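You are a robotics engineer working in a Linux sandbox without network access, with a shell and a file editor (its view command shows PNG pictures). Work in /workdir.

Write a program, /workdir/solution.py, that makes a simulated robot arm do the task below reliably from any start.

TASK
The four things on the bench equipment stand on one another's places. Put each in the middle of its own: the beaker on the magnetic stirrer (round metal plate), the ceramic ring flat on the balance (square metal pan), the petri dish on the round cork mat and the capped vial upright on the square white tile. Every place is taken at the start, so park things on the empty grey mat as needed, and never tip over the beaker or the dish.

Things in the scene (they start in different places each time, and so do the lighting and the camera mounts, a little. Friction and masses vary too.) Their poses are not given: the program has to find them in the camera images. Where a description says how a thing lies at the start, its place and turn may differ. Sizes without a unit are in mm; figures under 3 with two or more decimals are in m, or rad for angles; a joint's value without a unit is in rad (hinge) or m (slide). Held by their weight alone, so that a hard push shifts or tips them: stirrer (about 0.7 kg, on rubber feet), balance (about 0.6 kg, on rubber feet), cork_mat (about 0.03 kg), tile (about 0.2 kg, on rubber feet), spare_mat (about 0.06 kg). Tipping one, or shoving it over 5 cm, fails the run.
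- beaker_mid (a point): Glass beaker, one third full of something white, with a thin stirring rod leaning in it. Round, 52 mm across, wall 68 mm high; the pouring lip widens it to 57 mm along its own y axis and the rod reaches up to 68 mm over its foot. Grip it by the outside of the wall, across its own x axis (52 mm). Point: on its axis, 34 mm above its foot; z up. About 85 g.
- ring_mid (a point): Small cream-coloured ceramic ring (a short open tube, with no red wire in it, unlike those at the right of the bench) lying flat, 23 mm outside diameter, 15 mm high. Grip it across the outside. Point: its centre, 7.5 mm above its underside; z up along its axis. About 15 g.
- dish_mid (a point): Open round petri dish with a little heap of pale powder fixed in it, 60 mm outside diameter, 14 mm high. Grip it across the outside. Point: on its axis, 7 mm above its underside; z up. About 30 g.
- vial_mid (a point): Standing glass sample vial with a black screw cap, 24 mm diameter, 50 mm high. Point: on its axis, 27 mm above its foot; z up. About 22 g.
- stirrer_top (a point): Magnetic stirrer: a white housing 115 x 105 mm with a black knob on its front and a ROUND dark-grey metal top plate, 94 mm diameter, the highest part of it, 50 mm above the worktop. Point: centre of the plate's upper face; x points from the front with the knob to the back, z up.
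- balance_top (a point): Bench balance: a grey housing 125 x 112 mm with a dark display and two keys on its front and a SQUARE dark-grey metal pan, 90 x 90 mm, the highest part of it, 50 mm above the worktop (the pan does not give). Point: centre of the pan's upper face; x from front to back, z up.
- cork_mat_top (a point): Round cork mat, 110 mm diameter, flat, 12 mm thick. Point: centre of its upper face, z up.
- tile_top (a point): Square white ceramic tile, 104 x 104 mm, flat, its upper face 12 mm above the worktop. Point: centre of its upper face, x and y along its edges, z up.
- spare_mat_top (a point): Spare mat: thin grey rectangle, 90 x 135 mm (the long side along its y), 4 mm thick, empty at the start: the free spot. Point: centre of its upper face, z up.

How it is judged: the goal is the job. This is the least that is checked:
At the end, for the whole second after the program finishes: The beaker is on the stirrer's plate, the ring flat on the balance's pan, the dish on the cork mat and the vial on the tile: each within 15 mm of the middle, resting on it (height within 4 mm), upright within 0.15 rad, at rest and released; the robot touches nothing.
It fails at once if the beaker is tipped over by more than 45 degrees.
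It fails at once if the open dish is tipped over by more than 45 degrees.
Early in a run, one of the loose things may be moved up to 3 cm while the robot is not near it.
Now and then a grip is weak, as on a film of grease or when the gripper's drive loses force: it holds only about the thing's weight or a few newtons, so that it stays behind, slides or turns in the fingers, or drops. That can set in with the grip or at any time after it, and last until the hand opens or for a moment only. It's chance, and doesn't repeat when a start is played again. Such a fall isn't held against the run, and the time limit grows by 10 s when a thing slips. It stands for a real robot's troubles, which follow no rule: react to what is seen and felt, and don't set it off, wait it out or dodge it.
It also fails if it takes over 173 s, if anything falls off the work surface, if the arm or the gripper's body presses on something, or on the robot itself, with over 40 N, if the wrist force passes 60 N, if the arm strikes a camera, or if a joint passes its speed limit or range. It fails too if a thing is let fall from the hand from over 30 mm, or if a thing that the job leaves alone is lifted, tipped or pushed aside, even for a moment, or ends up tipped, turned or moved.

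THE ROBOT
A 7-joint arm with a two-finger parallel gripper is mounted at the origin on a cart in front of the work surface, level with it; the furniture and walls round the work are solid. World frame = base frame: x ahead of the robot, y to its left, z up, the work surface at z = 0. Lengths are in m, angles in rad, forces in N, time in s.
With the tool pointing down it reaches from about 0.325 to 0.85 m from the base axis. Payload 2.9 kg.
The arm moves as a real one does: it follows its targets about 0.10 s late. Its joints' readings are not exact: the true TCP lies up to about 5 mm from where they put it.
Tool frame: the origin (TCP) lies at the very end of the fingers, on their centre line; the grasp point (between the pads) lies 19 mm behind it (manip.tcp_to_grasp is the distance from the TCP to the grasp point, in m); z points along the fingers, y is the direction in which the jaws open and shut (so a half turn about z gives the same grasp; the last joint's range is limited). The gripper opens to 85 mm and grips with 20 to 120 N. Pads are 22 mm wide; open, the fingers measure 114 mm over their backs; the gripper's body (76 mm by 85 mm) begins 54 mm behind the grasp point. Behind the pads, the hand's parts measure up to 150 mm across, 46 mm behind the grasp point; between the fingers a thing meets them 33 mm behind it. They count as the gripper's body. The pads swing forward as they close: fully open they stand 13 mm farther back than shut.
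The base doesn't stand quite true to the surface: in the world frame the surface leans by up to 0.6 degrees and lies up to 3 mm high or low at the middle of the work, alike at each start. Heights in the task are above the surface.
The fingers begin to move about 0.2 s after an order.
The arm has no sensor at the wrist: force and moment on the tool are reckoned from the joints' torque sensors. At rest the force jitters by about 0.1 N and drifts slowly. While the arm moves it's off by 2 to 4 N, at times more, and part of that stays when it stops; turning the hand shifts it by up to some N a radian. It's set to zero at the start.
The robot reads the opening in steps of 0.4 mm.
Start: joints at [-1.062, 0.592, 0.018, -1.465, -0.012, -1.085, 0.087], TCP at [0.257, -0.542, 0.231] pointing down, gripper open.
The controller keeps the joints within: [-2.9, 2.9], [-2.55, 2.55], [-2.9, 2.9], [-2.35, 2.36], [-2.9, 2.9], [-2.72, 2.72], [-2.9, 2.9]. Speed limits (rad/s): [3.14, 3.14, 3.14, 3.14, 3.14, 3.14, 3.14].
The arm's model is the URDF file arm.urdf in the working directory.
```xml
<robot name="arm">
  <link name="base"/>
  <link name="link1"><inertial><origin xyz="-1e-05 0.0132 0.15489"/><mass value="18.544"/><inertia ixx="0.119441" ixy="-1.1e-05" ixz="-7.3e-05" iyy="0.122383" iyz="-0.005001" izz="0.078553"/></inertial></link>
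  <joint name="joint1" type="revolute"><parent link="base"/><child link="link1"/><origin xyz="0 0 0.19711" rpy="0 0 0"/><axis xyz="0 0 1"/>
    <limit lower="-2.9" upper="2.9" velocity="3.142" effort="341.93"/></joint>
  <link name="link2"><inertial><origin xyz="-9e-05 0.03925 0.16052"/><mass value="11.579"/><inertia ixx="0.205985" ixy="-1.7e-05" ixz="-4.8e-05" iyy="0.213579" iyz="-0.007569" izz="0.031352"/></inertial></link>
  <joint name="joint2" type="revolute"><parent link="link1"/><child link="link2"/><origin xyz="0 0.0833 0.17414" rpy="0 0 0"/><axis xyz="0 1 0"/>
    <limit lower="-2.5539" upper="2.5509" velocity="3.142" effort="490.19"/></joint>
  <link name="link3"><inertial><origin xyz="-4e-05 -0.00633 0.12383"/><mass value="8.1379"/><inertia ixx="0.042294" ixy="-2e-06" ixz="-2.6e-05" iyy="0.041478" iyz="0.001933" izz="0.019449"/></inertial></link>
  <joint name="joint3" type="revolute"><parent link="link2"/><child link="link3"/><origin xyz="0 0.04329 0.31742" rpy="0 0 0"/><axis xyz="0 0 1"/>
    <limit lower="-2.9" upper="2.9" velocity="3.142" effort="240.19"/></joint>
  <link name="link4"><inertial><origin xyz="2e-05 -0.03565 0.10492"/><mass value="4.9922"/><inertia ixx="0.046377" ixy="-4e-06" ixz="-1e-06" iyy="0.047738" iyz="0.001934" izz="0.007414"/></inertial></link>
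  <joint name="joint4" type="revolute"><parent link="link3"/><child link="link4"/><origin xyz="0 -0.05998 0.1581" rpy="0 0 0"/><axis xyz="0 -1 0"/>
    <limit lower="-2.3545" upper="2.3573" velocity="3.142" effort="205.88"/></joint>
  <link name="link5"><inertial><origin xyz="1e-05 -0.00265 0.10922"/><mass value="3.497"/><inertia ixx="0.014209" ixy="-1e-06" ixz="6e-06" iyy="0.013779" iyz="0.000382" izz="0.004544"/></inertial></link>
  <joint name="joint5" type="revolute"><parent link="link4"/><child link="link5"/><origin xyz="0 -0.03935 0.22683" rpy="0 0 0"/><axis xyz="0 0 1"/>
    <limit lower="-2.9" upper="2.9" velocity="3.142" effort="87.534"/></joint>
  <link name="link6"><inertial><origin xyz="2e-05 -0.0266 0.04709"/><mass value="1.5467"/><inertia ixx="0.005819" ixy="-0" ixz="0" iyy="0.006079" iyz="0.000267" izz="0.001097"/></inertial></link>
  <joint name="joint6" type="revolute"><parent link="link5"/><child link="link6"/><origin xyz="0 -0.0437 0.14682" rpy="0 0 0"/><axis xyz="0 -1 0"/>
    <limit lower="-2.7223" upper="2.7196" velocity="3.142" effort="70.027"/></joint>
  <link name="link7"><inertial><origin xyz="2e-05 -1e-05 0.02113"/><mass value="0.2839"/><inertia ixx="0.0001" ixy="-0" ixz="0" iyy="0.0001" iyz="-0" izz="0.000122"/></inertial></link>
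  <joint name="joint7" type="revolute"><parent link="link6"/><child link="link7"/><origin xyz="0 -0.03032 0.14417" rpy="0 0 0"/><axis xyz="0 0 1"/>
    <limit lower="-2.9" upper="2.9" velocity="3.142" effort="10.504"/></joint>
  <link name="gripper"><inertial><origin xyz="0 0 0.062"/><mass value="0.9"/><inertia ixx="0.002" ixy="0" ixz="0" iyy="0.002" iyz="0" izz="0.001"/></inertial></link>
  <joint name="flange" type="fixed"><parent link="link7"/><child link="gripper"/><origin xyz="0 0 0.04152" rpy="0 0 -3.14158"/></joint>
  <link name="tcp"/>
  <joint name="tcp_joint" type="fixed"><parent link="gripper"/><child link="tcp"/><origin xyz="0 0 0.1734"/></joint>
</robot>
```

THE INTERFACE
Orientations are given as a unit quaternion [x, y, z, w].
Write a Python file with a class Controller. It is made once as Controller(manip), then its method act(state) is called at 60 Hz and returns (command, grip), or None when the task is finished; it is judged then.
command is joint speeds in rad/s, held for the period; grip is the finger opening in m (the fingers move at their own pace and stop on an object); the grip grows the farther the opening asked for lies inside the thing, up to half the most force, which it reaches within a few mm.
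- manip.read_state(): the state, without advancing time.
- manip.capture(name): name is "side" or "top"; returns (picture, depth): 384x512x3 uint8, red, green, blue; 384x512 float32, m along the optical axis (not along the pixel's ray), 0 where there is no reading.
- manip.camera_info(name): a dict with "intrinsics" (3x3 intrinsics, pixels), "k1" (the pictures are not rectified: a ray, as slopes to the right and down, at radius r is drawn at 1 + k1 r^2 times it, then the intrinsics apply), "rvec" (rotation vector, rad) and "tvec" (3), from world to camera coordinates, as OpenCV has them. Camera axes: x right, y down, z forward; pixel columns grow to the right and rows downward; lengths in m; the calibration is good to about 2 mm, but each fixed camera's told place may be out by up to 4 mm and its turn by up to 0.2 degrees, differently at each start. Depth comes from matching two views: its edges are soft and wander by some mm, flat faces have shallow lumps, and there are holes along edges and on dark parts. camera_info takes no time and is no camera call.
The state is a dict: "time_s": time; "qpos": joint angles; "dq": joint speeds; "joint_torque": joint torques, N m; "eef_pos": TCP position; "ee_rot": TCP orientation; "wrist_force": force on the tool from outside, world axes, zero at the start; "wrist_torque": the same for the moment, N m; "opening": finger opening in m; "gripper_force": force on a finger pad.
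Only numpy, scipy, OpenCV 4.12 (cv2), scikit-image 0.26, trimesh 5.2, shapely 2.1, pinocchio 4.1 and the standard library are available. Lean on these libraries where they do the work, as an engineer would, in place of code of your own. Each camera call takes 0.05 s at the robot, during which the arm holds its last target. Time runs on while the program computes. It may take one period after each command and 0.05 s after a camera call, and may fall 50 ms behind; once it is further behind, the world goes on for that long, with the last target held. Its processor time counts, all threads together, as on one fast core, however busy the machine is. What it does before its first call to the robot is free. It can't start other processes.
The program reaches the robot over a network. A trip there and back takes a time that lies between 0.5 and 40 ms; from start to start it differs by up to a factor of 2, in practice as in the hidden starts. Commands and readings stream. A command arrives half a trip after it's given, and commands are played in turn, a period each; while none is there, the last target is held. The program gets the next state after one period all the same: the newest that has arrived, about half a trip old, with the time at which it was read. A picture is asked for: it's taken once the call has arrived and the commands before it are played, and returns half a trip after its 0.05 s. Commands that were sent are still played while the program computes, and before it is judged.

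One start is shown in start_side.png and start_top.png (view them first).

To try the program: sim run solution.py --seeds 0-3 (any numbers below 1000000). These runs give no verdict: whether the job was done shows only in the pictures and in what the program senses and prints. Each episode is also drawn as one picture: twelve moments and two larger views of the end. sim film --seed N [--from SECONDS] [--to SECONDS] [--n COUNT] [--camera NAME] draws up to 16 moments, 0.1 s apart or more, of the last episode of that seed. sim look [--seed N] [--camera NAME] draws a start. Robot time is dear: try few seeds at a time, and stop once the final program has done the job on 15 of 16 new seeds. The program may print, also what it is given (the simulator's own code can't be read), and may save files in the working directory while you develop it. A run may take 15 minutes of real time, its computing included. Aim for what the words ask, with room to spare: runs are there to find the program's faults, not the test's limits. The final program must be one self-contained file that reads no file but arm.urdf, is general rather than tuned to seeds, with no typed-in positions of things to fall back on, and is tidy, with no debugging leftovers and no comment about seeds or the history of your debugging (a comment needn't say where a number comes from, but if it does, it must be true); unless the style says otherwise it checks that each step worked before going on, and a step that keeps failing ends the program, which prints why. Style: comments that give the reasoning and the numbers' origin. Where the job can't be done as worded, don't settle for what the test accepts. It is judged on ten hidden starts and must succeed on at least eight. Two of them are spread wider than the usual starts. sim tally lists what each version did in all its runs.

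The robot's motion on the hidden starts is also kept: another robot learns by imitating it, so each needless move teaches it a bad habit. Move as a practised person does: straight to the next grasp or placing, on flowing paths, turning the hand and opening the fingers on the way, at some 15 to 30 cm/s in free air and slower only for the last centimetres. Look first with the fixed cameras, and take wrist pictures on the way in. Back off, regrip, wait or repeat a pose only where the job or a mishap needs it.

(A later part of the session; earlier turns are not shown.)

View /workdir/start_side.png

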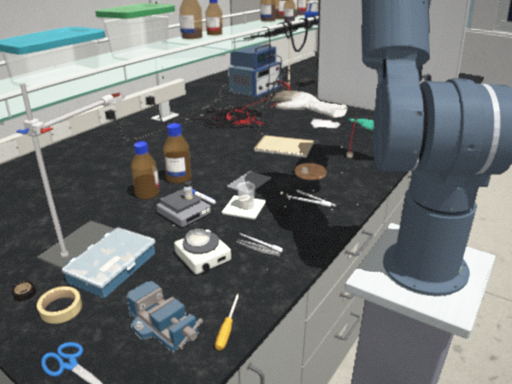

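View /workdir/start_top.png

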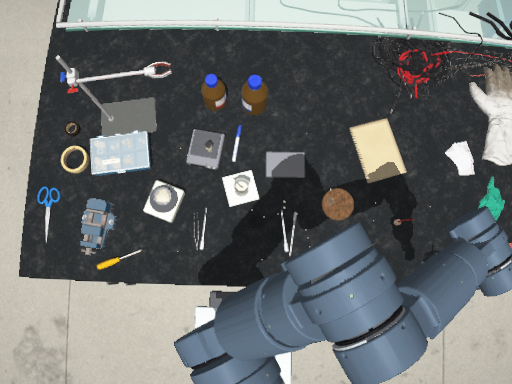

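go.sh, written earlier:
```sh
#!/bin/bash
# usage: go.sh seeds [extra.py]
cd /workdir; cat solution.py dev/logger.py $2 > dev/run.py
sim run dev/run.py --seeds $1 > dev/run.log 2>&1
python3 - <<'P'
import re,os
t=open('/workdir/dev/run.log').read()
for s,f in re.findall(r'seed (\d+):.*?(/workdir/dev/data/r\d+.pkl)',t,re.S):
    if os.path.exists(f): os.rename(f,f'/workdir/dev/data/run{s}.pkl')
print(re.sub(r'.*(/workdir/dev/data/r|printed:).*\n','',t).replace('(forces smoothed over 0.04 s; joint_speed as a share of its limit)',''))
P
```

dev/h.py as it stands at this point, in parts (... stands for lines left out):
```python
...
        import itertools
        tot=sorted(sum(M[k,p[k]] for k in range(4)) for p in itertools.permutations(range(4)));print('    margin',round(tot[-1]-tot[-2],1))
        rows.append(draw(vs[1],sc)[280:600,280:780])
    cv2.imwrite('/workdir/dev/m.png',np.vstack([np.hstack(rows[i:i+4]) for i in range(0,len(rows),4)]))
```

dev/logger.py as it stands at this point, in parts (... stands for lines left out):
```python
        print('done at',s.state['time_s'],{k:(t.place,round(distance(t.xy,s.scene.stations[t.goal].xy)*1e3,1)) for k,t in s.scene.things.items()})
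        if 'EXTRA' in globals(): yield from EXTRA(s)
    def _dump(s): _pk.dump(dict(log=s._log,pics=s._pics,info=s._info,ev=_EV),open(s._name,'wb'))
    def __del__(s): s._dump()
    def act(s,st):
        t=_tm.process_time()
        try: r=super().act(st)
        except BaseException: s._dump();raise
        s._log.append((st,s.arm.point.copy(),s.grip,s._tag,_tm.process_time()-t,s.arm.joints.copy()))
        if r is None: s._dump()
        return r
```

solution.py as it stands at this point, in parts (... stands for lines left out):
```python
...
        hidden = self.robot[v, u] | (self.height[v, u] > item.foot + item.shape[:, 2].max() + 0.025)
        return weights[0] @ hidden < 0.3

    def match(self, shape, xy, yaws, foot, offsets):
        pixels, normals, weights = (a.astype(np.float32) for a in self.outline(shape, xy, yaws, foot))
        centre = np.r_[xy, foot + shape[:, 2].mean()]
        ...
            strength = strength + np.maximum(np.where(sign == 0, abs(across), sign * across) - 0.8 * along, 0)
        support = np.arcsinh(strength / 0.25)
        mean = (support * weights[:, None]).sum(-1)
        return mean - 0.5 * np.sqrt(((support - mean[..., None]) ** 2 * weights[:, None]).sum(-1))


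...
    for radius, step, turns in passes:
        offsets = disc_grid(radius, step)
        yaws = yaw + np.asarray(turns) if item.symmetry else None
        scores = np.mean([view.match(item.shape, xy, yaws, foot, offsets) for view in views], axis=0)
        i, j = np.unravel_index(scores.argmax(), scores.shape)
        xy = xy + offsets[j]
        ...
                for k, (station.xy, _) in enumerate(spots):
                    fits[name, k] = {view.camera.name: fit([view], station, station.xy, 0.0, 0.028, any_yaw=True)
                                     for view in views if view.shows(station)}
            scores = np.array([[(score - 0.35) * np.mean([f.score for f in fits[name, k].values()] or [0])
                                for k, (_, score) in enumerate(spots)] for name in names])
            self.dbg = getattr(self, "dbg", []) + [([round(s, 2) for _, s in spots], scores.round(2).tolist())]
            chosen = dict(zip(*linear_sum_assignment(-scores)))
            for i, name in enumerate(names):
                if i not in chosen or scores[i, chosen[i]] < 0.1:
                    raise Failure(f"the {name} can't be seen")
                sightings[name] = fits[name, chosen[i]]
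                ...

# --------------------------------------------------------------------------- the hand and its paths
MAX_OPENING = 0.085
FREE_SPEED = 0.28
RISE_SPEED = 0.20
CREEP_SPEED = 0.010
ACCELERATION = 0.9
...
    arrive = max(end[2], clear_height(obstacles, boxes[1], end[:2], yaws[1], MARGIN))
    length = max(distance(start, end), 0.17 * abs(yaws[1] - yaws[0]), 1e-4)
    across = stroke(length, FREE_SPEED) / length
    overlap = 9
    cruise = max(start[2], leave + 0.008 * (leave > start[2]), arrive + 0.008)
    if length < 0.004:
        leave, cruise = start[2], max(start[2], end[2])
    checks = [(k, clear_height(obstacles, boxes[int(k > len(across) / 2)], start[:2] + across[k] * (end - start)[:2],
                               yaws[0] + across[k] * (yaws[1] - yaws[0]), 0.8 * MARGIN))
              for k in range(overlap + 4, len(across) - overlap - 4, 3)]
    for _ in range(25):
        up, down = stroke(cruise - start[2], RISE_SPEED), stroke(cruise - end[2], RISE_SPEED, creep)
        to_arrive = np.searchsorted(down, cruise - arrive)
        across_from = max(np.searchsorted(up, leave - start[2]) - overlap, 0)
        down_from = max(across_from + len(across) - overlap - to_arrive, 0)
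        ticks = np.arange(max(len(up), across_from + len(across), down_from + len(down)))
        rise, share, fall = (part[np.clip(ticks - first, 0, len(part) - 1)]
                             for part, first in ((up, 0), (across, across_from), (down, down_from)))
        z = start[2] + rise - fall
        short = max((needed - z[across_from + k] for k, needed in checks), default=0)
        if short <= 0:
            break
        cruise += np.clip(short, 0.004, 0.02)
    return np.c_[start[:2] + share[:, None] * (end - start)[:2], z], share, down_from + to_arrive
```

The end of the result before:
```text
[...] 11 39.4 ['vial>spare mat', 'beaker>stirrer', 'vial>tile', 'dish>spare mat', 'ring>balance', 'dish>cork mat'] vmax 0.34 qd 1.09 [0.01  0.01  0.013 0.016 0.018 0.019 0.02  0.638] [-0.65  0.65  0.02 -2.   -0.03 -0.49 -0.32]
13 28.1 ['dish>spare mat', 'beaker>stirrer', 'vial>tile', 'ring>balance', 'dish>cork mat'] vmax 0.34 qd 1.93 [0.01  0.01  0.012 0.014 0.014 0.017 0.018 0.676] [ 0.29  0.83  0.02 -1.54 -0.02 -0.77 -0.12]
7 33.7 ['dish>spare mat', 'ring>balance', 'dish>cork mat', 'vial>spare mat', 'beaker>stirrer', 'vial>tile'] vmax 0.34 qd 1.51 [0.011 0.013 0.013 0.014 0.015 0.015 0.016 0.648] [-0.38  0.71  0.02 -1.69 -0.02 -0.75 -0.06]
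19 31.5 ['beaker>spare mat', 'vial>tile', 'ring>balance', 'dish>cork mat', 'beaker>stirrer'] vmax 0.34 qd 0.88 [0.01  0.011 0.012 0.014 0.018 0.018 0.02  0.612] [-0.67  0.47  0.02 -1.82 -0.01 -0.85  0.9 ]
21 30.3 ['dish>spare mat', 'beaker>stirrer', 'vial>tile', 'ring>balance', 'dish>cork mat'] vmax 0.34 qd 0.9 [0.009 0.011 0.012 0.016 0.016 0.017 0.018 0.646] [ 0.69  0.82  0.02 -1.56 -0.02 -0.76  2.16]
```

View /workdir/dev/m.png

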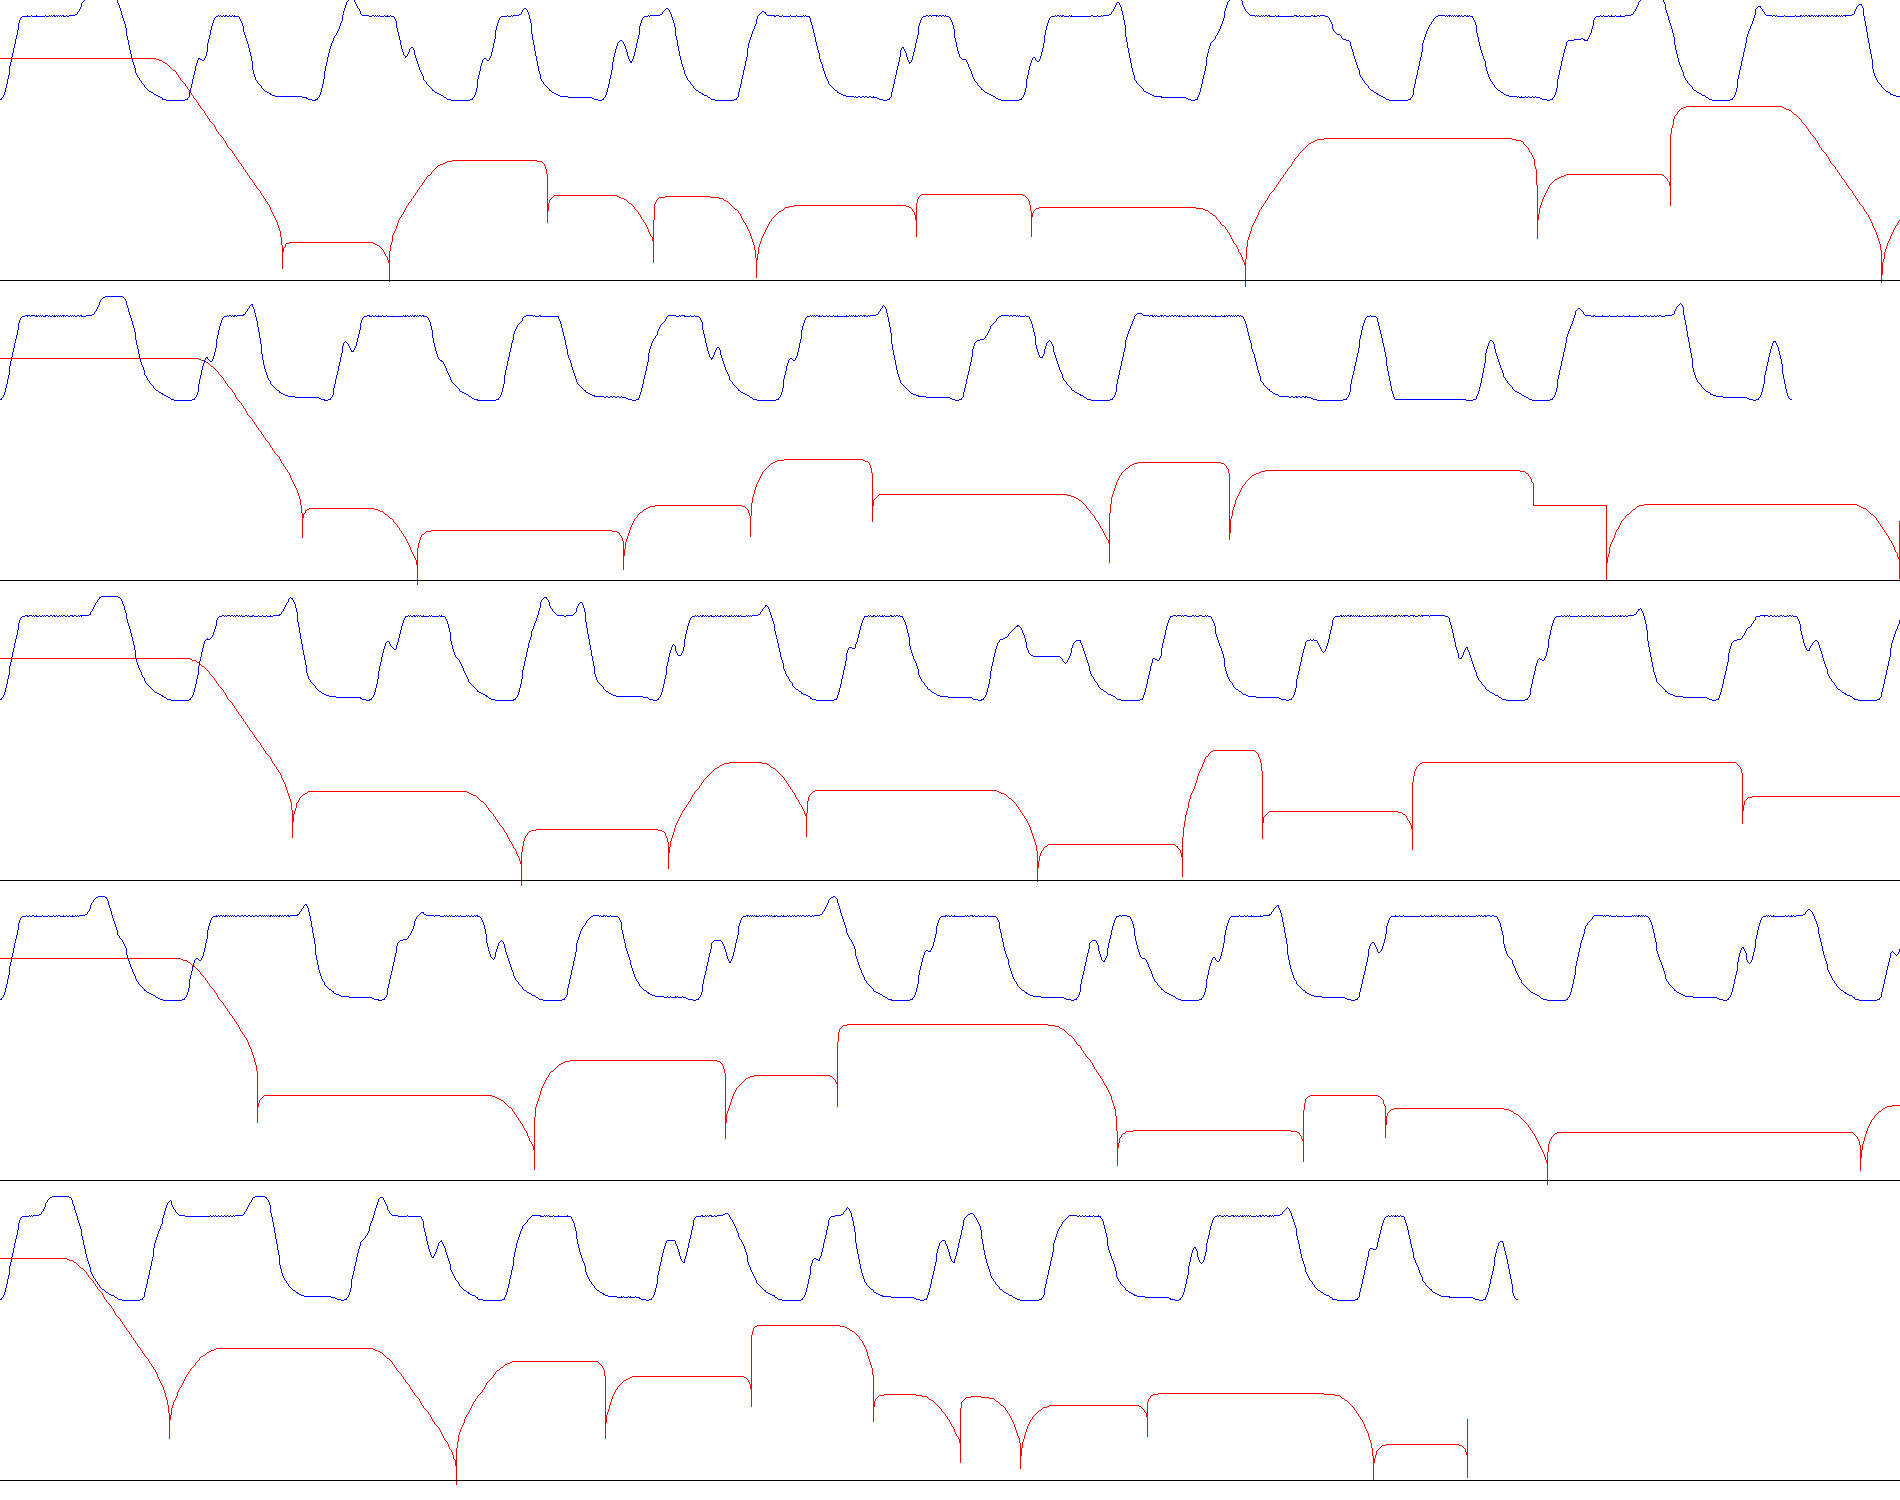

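```bash
cd /workdir; python3 - <<'E'
s=open('solution.py').read()
a=s.index('    overlap = 9');b=s.index('class Arm')
s=s[:a]+'''    overlap = 9
    checks = np.arange(overlap + 4, len(across) - overlap - 4, 3)
    needed = np.array([clear_height(obstacles, boxes[int(across[k] > 0.5)], start[:2] + across[k] * (end - start)[:2],
                                    yaws[0] + across[k] * (yaws[1] - yaws[0]), 0.9 * MARGIN) for k in checks])
    cruise = max(start[2], max(leave * (leave > start[2]), arrive, needed.max(initial=0)) + 0.008)
    up, down = stroke(cruise - start[2], RISE_SPEED), stroke(cruise - end[2], RISE_SPEED, creep)
    across_from = max(np.searchsorted(up, leave - start[2]) - overlap,
                      (np.searchsorted(up, needed - start[2]) - checks).max(initial=0), 0)
    to_arrive = np.searchsorted(down, cruise - arrive)
    down_from = max(len(across) - overlap - to_arrive,
                    (checks - np.searchsorted(down, cruise - needed)).max(initial=-len(across))) + across_from
    down_from = max(down_from, len(up) - 2 * overlap, 0)
    ticks = np.arange(max(len(up), across_from + len(across), down_from + len(down)))
    rise, share, fall = (part[np.clip(ticks - first, 0, len(part) - 1)]
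                         for part, first in ((up, 0), (across, across_from), (down, down_from)))
    return np.c_[start[:2] + share[:, None] * (end - start)[:2], start[2] + rise - fall], share, down_from + to_arrive


'''+s[b:]
s=s.replace("FREE_SPEED = 0.28","FREE_SPEED = 0.27").replace("RISE_SPEED = 0.20","RISE_SPEED = 0.18")
s=s.replace("def match(self, shape, xy, yaws, foot, offsets):","def match(self, shape, xy, yaws, foot, offsets, evenness=0.5):").replace("return mean - 0.5 * np.sqrt","return mean - evenness * np.sqrt")
s=s.replace("view.match(item.shape, xy, yaws, foot, offsets) for","view.match(item.shape, xy, yaws, foot, offsets, 0.5 * isinstance(item, Thing)) for")
s=s.replace("[[(score - 0.35) * np.mean(","[[score ** 3 * np.mean(").replace("scores[i, chosen[i]] < 0.1","scores[i, chosen[i]] < 0.15")
open('solution.py','w').write(s)
E
cd dev; python3 h.py 0 24 | grep -A2 -E '^(0|12|14|23) '; python3 fake.py 0 1 6 11 13 7 19 21; ./go.sh 0-1
```

```text
0 0.63 [('beaker', 'cork mat'), ('ring', 'tile'), ('dish', 'stirrer'), ('vial', 'balance')] 268 [-20, 9] 1668
    [([0.8, 0.69, 0.54], [[1.29, 0.45, 0.22], [1.1, 0.63, 0.22]]), ([0.74], [[1.22]]), ([0.84, 0.67], [[1.8, 0.51], [1.01, 0.78]]), [[-0.5, -0.9], [-0.5, -0.4], [-0.2, 0.0], [0.8, 2.5], [-0.0, 0.1]]]
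    margin 1.5
--
12 0.63 [('beaker', 'tile'), ('ring', 'cork mat'), ('dish', 'balance'), ('vial', 'stirrer')] 88 [-14, -16] 1641
    [([0.86, 0.83, 0.58], [[1.17, 1.48, 0.27], [1.37, 1.25, 0.28]]), ([0.62], [[0.77]]), ([0.82, 0.74], [[1.01, 1.18], [1.33, 0.7]]), [[0.0, -0.9], [-3.7, 0.6], [2.1, -1.5], [0.6, 1.3]]]
    margin 1.7
--
14 0.57 [('beaker', 'tile'), ('ring', 'cork mat'), ('dish', 'stirrer'), ('vial', 'balance')] 336 [15, 11] 1623
    [([0.89, 0.83, 0.61], [[1.72, 0.57, 0.3], [1.38, 0.63, 0.31]]), ([0.93], [[2.59]]), ([0.78, 0.78], [[0.89, 1.39], [1.33, 0.76]]), [[0.9, -1.9], [0.3, -0.9], [-0.4, 1.3], [-0.1, 0.9]]]
    margin 1.8
--
23 0.63 [('beaker', 'cork mat'), ('ring', 'tile'), ('dish', 'balance'), ('vial', 'stirrer')] 280 [-16, -12] 1563
    [([0.87, 0.84, 0.58], [[1.01, 1.35, 0.24], [1.24, 1.13, 0.21]]), ([0.68], [[0.77]]), ([0.9, 0.78], [[2.28, 0.83], [1.18, 1.33]]), [[0.5, -8.0], [1.5, 1.4], [-0.4, 2.2], [-1.1, -1.2]]]
    margin 1.8
0 37.1 ['ring>spare mat', 'vial>tile', 'ring>balance', 'dish>spare mat', 'beaker>stirrer', 'dish>cork mat'] vmax 0.32 qd 0.92 [0.012 0.012 0.016 0.016 0.017 0.019 0.02  0.685] [ 0.69  0.73  0.02 -1.8  -0.02 -0.62  2.26]
1 32.3 ['dish>spare mat', 'ring>balance', 'vial>tile', 'beaker>stirrer', 'dish>cork mat'] vmax 0.32 qd 0.78 [0.01  0.012 0.013 0.015 0.015 0.017 0.018 0.642] [-0.61  0.74  0.02 -1.77 -0.02 -0.63  0.76]
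6 40.5 ['dish>spare mat', 'ring>balance', 'dish>cork mat', 'beaker>spare mat', 'vial>tile', 'beaker>stirrer'] vmax 0.32 qd 1.77 [0.011 0.013 0.016 0.017 0.017 0.019 0.022 0.628] [-0.73  0.54  0.02 -1.7  -0.01 -0.91 -1.46]
11 40.1 ['vial>spare mat', 'beaker>stirrer', 'vial>tile', 'dish>spare mat', 'ring>balance', 'dish>cork mat'] vmax 0.32 qd 1.06 [0.011 0.012 0.016 0.017 0.02  0.022 0.022 0.661] [-0.66  0.65  0.02 -2.   -0.03 -0.49 -0.32]
13 28.4 ['dish>spare mat', 'beaker>stirrer', 'vial>tile', 'ring>balance', 'dish>cork mat'] vmax 0.32 qd 1.86 [0.009 0.011 0.011 0.014 0.016 0.017 0.018 0.659] [ 0.29  0.83  0.02 -1.54 -0.02 -0.77 -0.12]
7 34.1 ['dish>spare mat', 'ring>balance', 'dish>cork mat', 'vial>spare mat', 'beaker>stirrer', 'vial>tile'] vmax 0.32 qd 1.46 [0.011 0.012 0.015 0.015 0.016 0.016 0.018 0.701] [-0.38  0.71  0.02 -1.69 -0.02 -0.75 -0.06]
19 31.9 ['beaker>spare mat', 'vial>tile', 'ring>balance', 'dish>cork mat', 'beaker>stirrer'] vmax 0.32 qd 0.85 [0.011 0.011 0.013 0.015 0.018 0.018 0.02  0.638] [-0.67  0.47  0.02 -1.81 -0.01 -0.85  0.9 ]
21 30.8 ['dish>spare mat', 'beaker>stirrer', 'vial>tile', 'ring>balance', 'dish>cork mat'] vmax 0.32 qd 0.86 [0.011 0.013 0.013 0.017 0.017 0.018 0.02  0.731] [ 0.69  0.82  0.02 -1.56 -0.02 -0.76  2.16]
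seed 0: ran (39.68 s, 0.64 s of it while the program computed)
  peaks : {'wrist_N': 14.01, 'joint_speed': 0.29}
    done at 38.15 {'beaker': ('stirrer', 5.9), 'ring': ('balance', 6.8), 'dish': ('cork mat', 3.2), 'vial': ('tile', 4.9)}
    Exception ignored in: <function Controller.__del__ at 0x7f029671d440>
    Traceback (most recent call last):
      File "/workdir/dev/run.py", line 796, in __del__
      File "/workdir/dev/run.py", line 795, in _dump
    NameError: name 'open' is not defined
seed 1: ran (34.75 s, 0.66 s of it while the program computed)
  peaks : {'wrist_N': 25.0, 'joint_speed': 0.25}
    done at 33.225 {'beaker': ('stirrer', 7.3), 'ring': ('balance', 5.8), 'dish': ('cork mat', 3.4), 'vial': ('tile', 3.9)}
    Exception ignored in: <function Controller.__del__ at 0x7fb216b19440>
    Traceback (most recent call last):
      File "/workdir/dev/run.py", line 796, in __del__
      File "/workdir/dev/run.py", line 795, in _dump
    NameError: name 'open' is not defined
seed 0 drawn, picture: /workdir/pics/film_28_0.png
seed 1 drawn, picture: /workdir/pics/film_28_1.png
2 run
```

View /workdir/pics/film_28_0.png

```bash
cd /workdir/dev; sed -i 's/    def __del__(s): s._dump()/    def _autosave(s):\n        if len(s._log)%600==599 and "SAVE" in globals(): s._dump()/; s/^        if r is None: s._dump()/        s._autosave()\n        if r is None: s._dump()/' logger.py; cat > pl.py <<'E'
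import sys,pickle,numpy as np,cv2
np.set_printoptions(precision=1,suppress=True,linewidth=200)
d=pickle.load(open(f'/workdir/dev/data/run{sys.argv[1]}.pkl','rb'));L=d['log']
t=np.array([l[0]['time_s'] for l in L]);g=lambda k:np.array([l[0][k] for l in L]);P=np.array([l[1] for l in L]);E=g('eef_pos');F=g('wrist_force')
t0,t1=(float(sys.argv[2]),float(sys.argv[3])) if len(sys.argv)>2 else (0,t[-1])
img=np.full((1500,1900,3),255,np.uint8);x=(t-t0)/(t1-t0)*1900
def pl(y,y0,s,col,lab=None,ticks=()):
    cv2.line(img,(0,y0),(1900,y0),(120,120,120))
    for k in ticks: cv2.line(img,(0,int(y0-k*s)),(1900,int(y0-k*s)),(220,220,220));cv2.putText(img,str(k),(0,int(y0-k*s)),0,.4,(0,0,0))
    cv2.polylines(img,[np.c_[x,y0-y*s].astype(np.int32)],False,col)
    if lab: cv2.putText(img,lab,(40,y0+14),0,.5,col)
pl(P[:,2]*1e3,260,1.2,(255,0,0),'z',(50,100,150));pl(E[:,2]*1e3,260,1.2,(0,0,255))
v=np.linalg.norm(np.gradient(E,axis=0),axis=1)/np.maximum(np.gradient(t),1e-3);pl(v*100,440,4,(0,0,0),'speed',(15,30))
e=(E-np.array([np.interp(t-.125,t,P[:,k]) for k in range(3)]).T)*1e3
for k,c in enumerate(((0,0,255),(0,160,0),(255,0,0))): pl(e[:,k],600,10,c,'err',(-5,5));pl(F[:,k],950,6,c,'F',(5,10,20,30))
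pl(g('opening')*1e3,1250,2.5,(0,0,0),'open',(25,50,75));pl(np.array([l[2] for l in L])*1e3,1250,2.5,(255,0,0));pl(g('gripper_force'),1480,3,(0,0,255),'gf',(20,40,60))
for i in range(1,len(L)):
    if L[i][3]!=L[i-1][3]: cv2.line(img,(int(x[i]),0),(int(x[i]),1500),(200,200,0));cv2.putText(img,L[i][3],(int(x[i]),15),0,.45,(0,0,0))
cv2.imwrite('/workdir/dev/m.png',img)
if len(sys.argv)<3:
    for e in d['ev']: print(round(e[0],1),e[1],e[2],e[3],(e[5]-e[4])*1e3,e[6] and round(e[6],2))
    print(np.sort([l[4] for l in L])[-30:]*1e3)
E
python3 pl.py 1; cp m.png m2.png; python3 pl.py 1 2.5 12
```

View /workdir/dev/m.png

View /workdir/dev/m2.png

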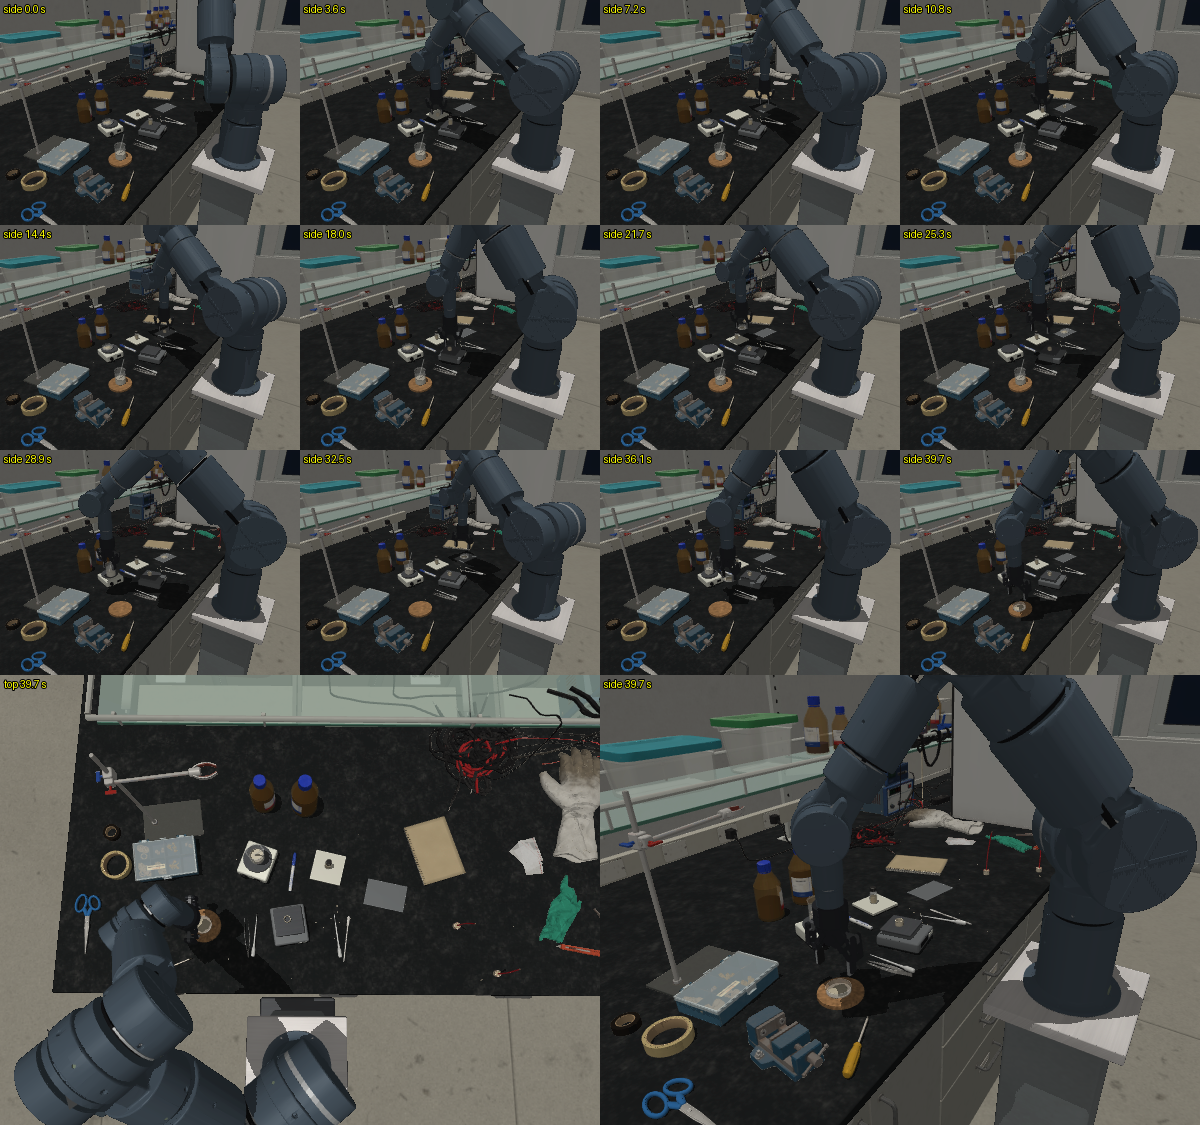

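```text
0.1 beaker cork mat ['top', 'side'] [0. 0.] 1.87
0.1 ring tile ['top', 'side'] [0. 0.] 1.48
0.1 dish balance ['top', 'side'] [-0.4  0. ] 2.05
0.1 vial stirrer ['top', 'side'] [0.  0.4] 1.71
3.3 dish balance ['side'] [0. 0.] 2.16
4.1 beaker cork mat ['top', 'side'] [ 0.  -1.9] 1.9
4.1 ring tile ['top', 'side'] [-1.5 -0.4] 1.54
4.1 vial stirrer ['top', 'side'] [-0.4  0. ] 1.69
6.7 beaker cork mat ['top', 'side'] [0.  0.4] 1.89
6.7 ring tile ['top', 'side'] [0.7 0.4] 1.55
6.7 vial stirrer ['top', 'side'] [0. 0.] 1.71
9.1 ring tile ['side'] [0. 0.] 1.72
9.8 beaker cork mat ['top', 'side'] [ 0.  -0.4] 1.88
9.8 dish spare mat ['top', 'side'] [3.  1.9] 1.07
9.8 vial stirrer ['top', 'side'] [ 0.  -0.4] 1.7
12.3 beaker cork mat ['top', 'side'] [0.  0.4] 1.89
12.3 dish spare mat ['top', 'side'] [-0.4 -0.7] 1.01
12.3 vial stirrer ['top', 'side'] [0.4 0.4] 1.68
13.9 vial stirrer ['side'] [0. 0.] 1.81
14.8 beaker cork mat ['top', 'side'] [0. 0.] 1.9
14.8 ring balance ['top', 'side'] [ 5.3 -2.3] 2.09
14.8 dish spare mat ['top', 'side'] [-0.4 -0.4] 1.12
18.8 beaker cork mat ['top', 'side'] [ 0.  -0.4] 1.88
18.8 ring balance ['top', 'side'] [0. 0.] 2.38
18.8 dish spare mat ['top', 'side'] [0.4 0.4] 1.07
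20.6 beaker cork mat ['side'] [0. 0.] 1.88
21.6 ring balance ['top', 'side'] [0. 0.] 2.1
21.6 dish spare mat ['top', 'side'] [0. 0.] 1.24
21.6 vial tile ['top', 'side'] [ 3.8 -0.8] 1.2
25.7 ring balance ['top', 'side'] [0. 0.] 2.09
25.7 dish spare mat ['top', 'side'] [0.4 0.8] 0.98
25.7 vial tile ['top', 'side'] [0. 0.] 1.17
27.6 dish spare mat ['side'] [0. 0.] 1.3
28.4 beaker stirrer ['top', 'side'] [0. 0.] None
28.4 ring balance ['top', 'side'] [0. 0.] 2.09
28.4 vial tile ['top', 'side'] [0.  0.4] 1.17
32.3 beaker stirrer ['top', 'side'] [0.  5.7] 1.49
32.3 ring balance ['top', 'side'] [0. 0.] 2.09
32.3 vial tile ['top', 'side'] [ 0.  -0.4] 1.17
33.2 beaker stirrer ['top', 'side'] [-1.1  1.9] 1.54
33.2 ring balance ['top', 'side'] [0. 0.] 2.1
33.2 dish cork mat ['top', 'side'] [ 2.6 -2.2] 2.06
33.2 vial tile ['top', 'side'] [0. 0.] 1.18
[  1.3   1.3   1.3   1.4   4.8   5.3   5.9   6.    7.1   7.9   8.    9.4   9.5  12.2  15.   17.4  18.   20.8  53.6  67.4  69.2  71.6  73.2  74.1  74.4  77.9  80.   82.4  82.7 655.2]
```

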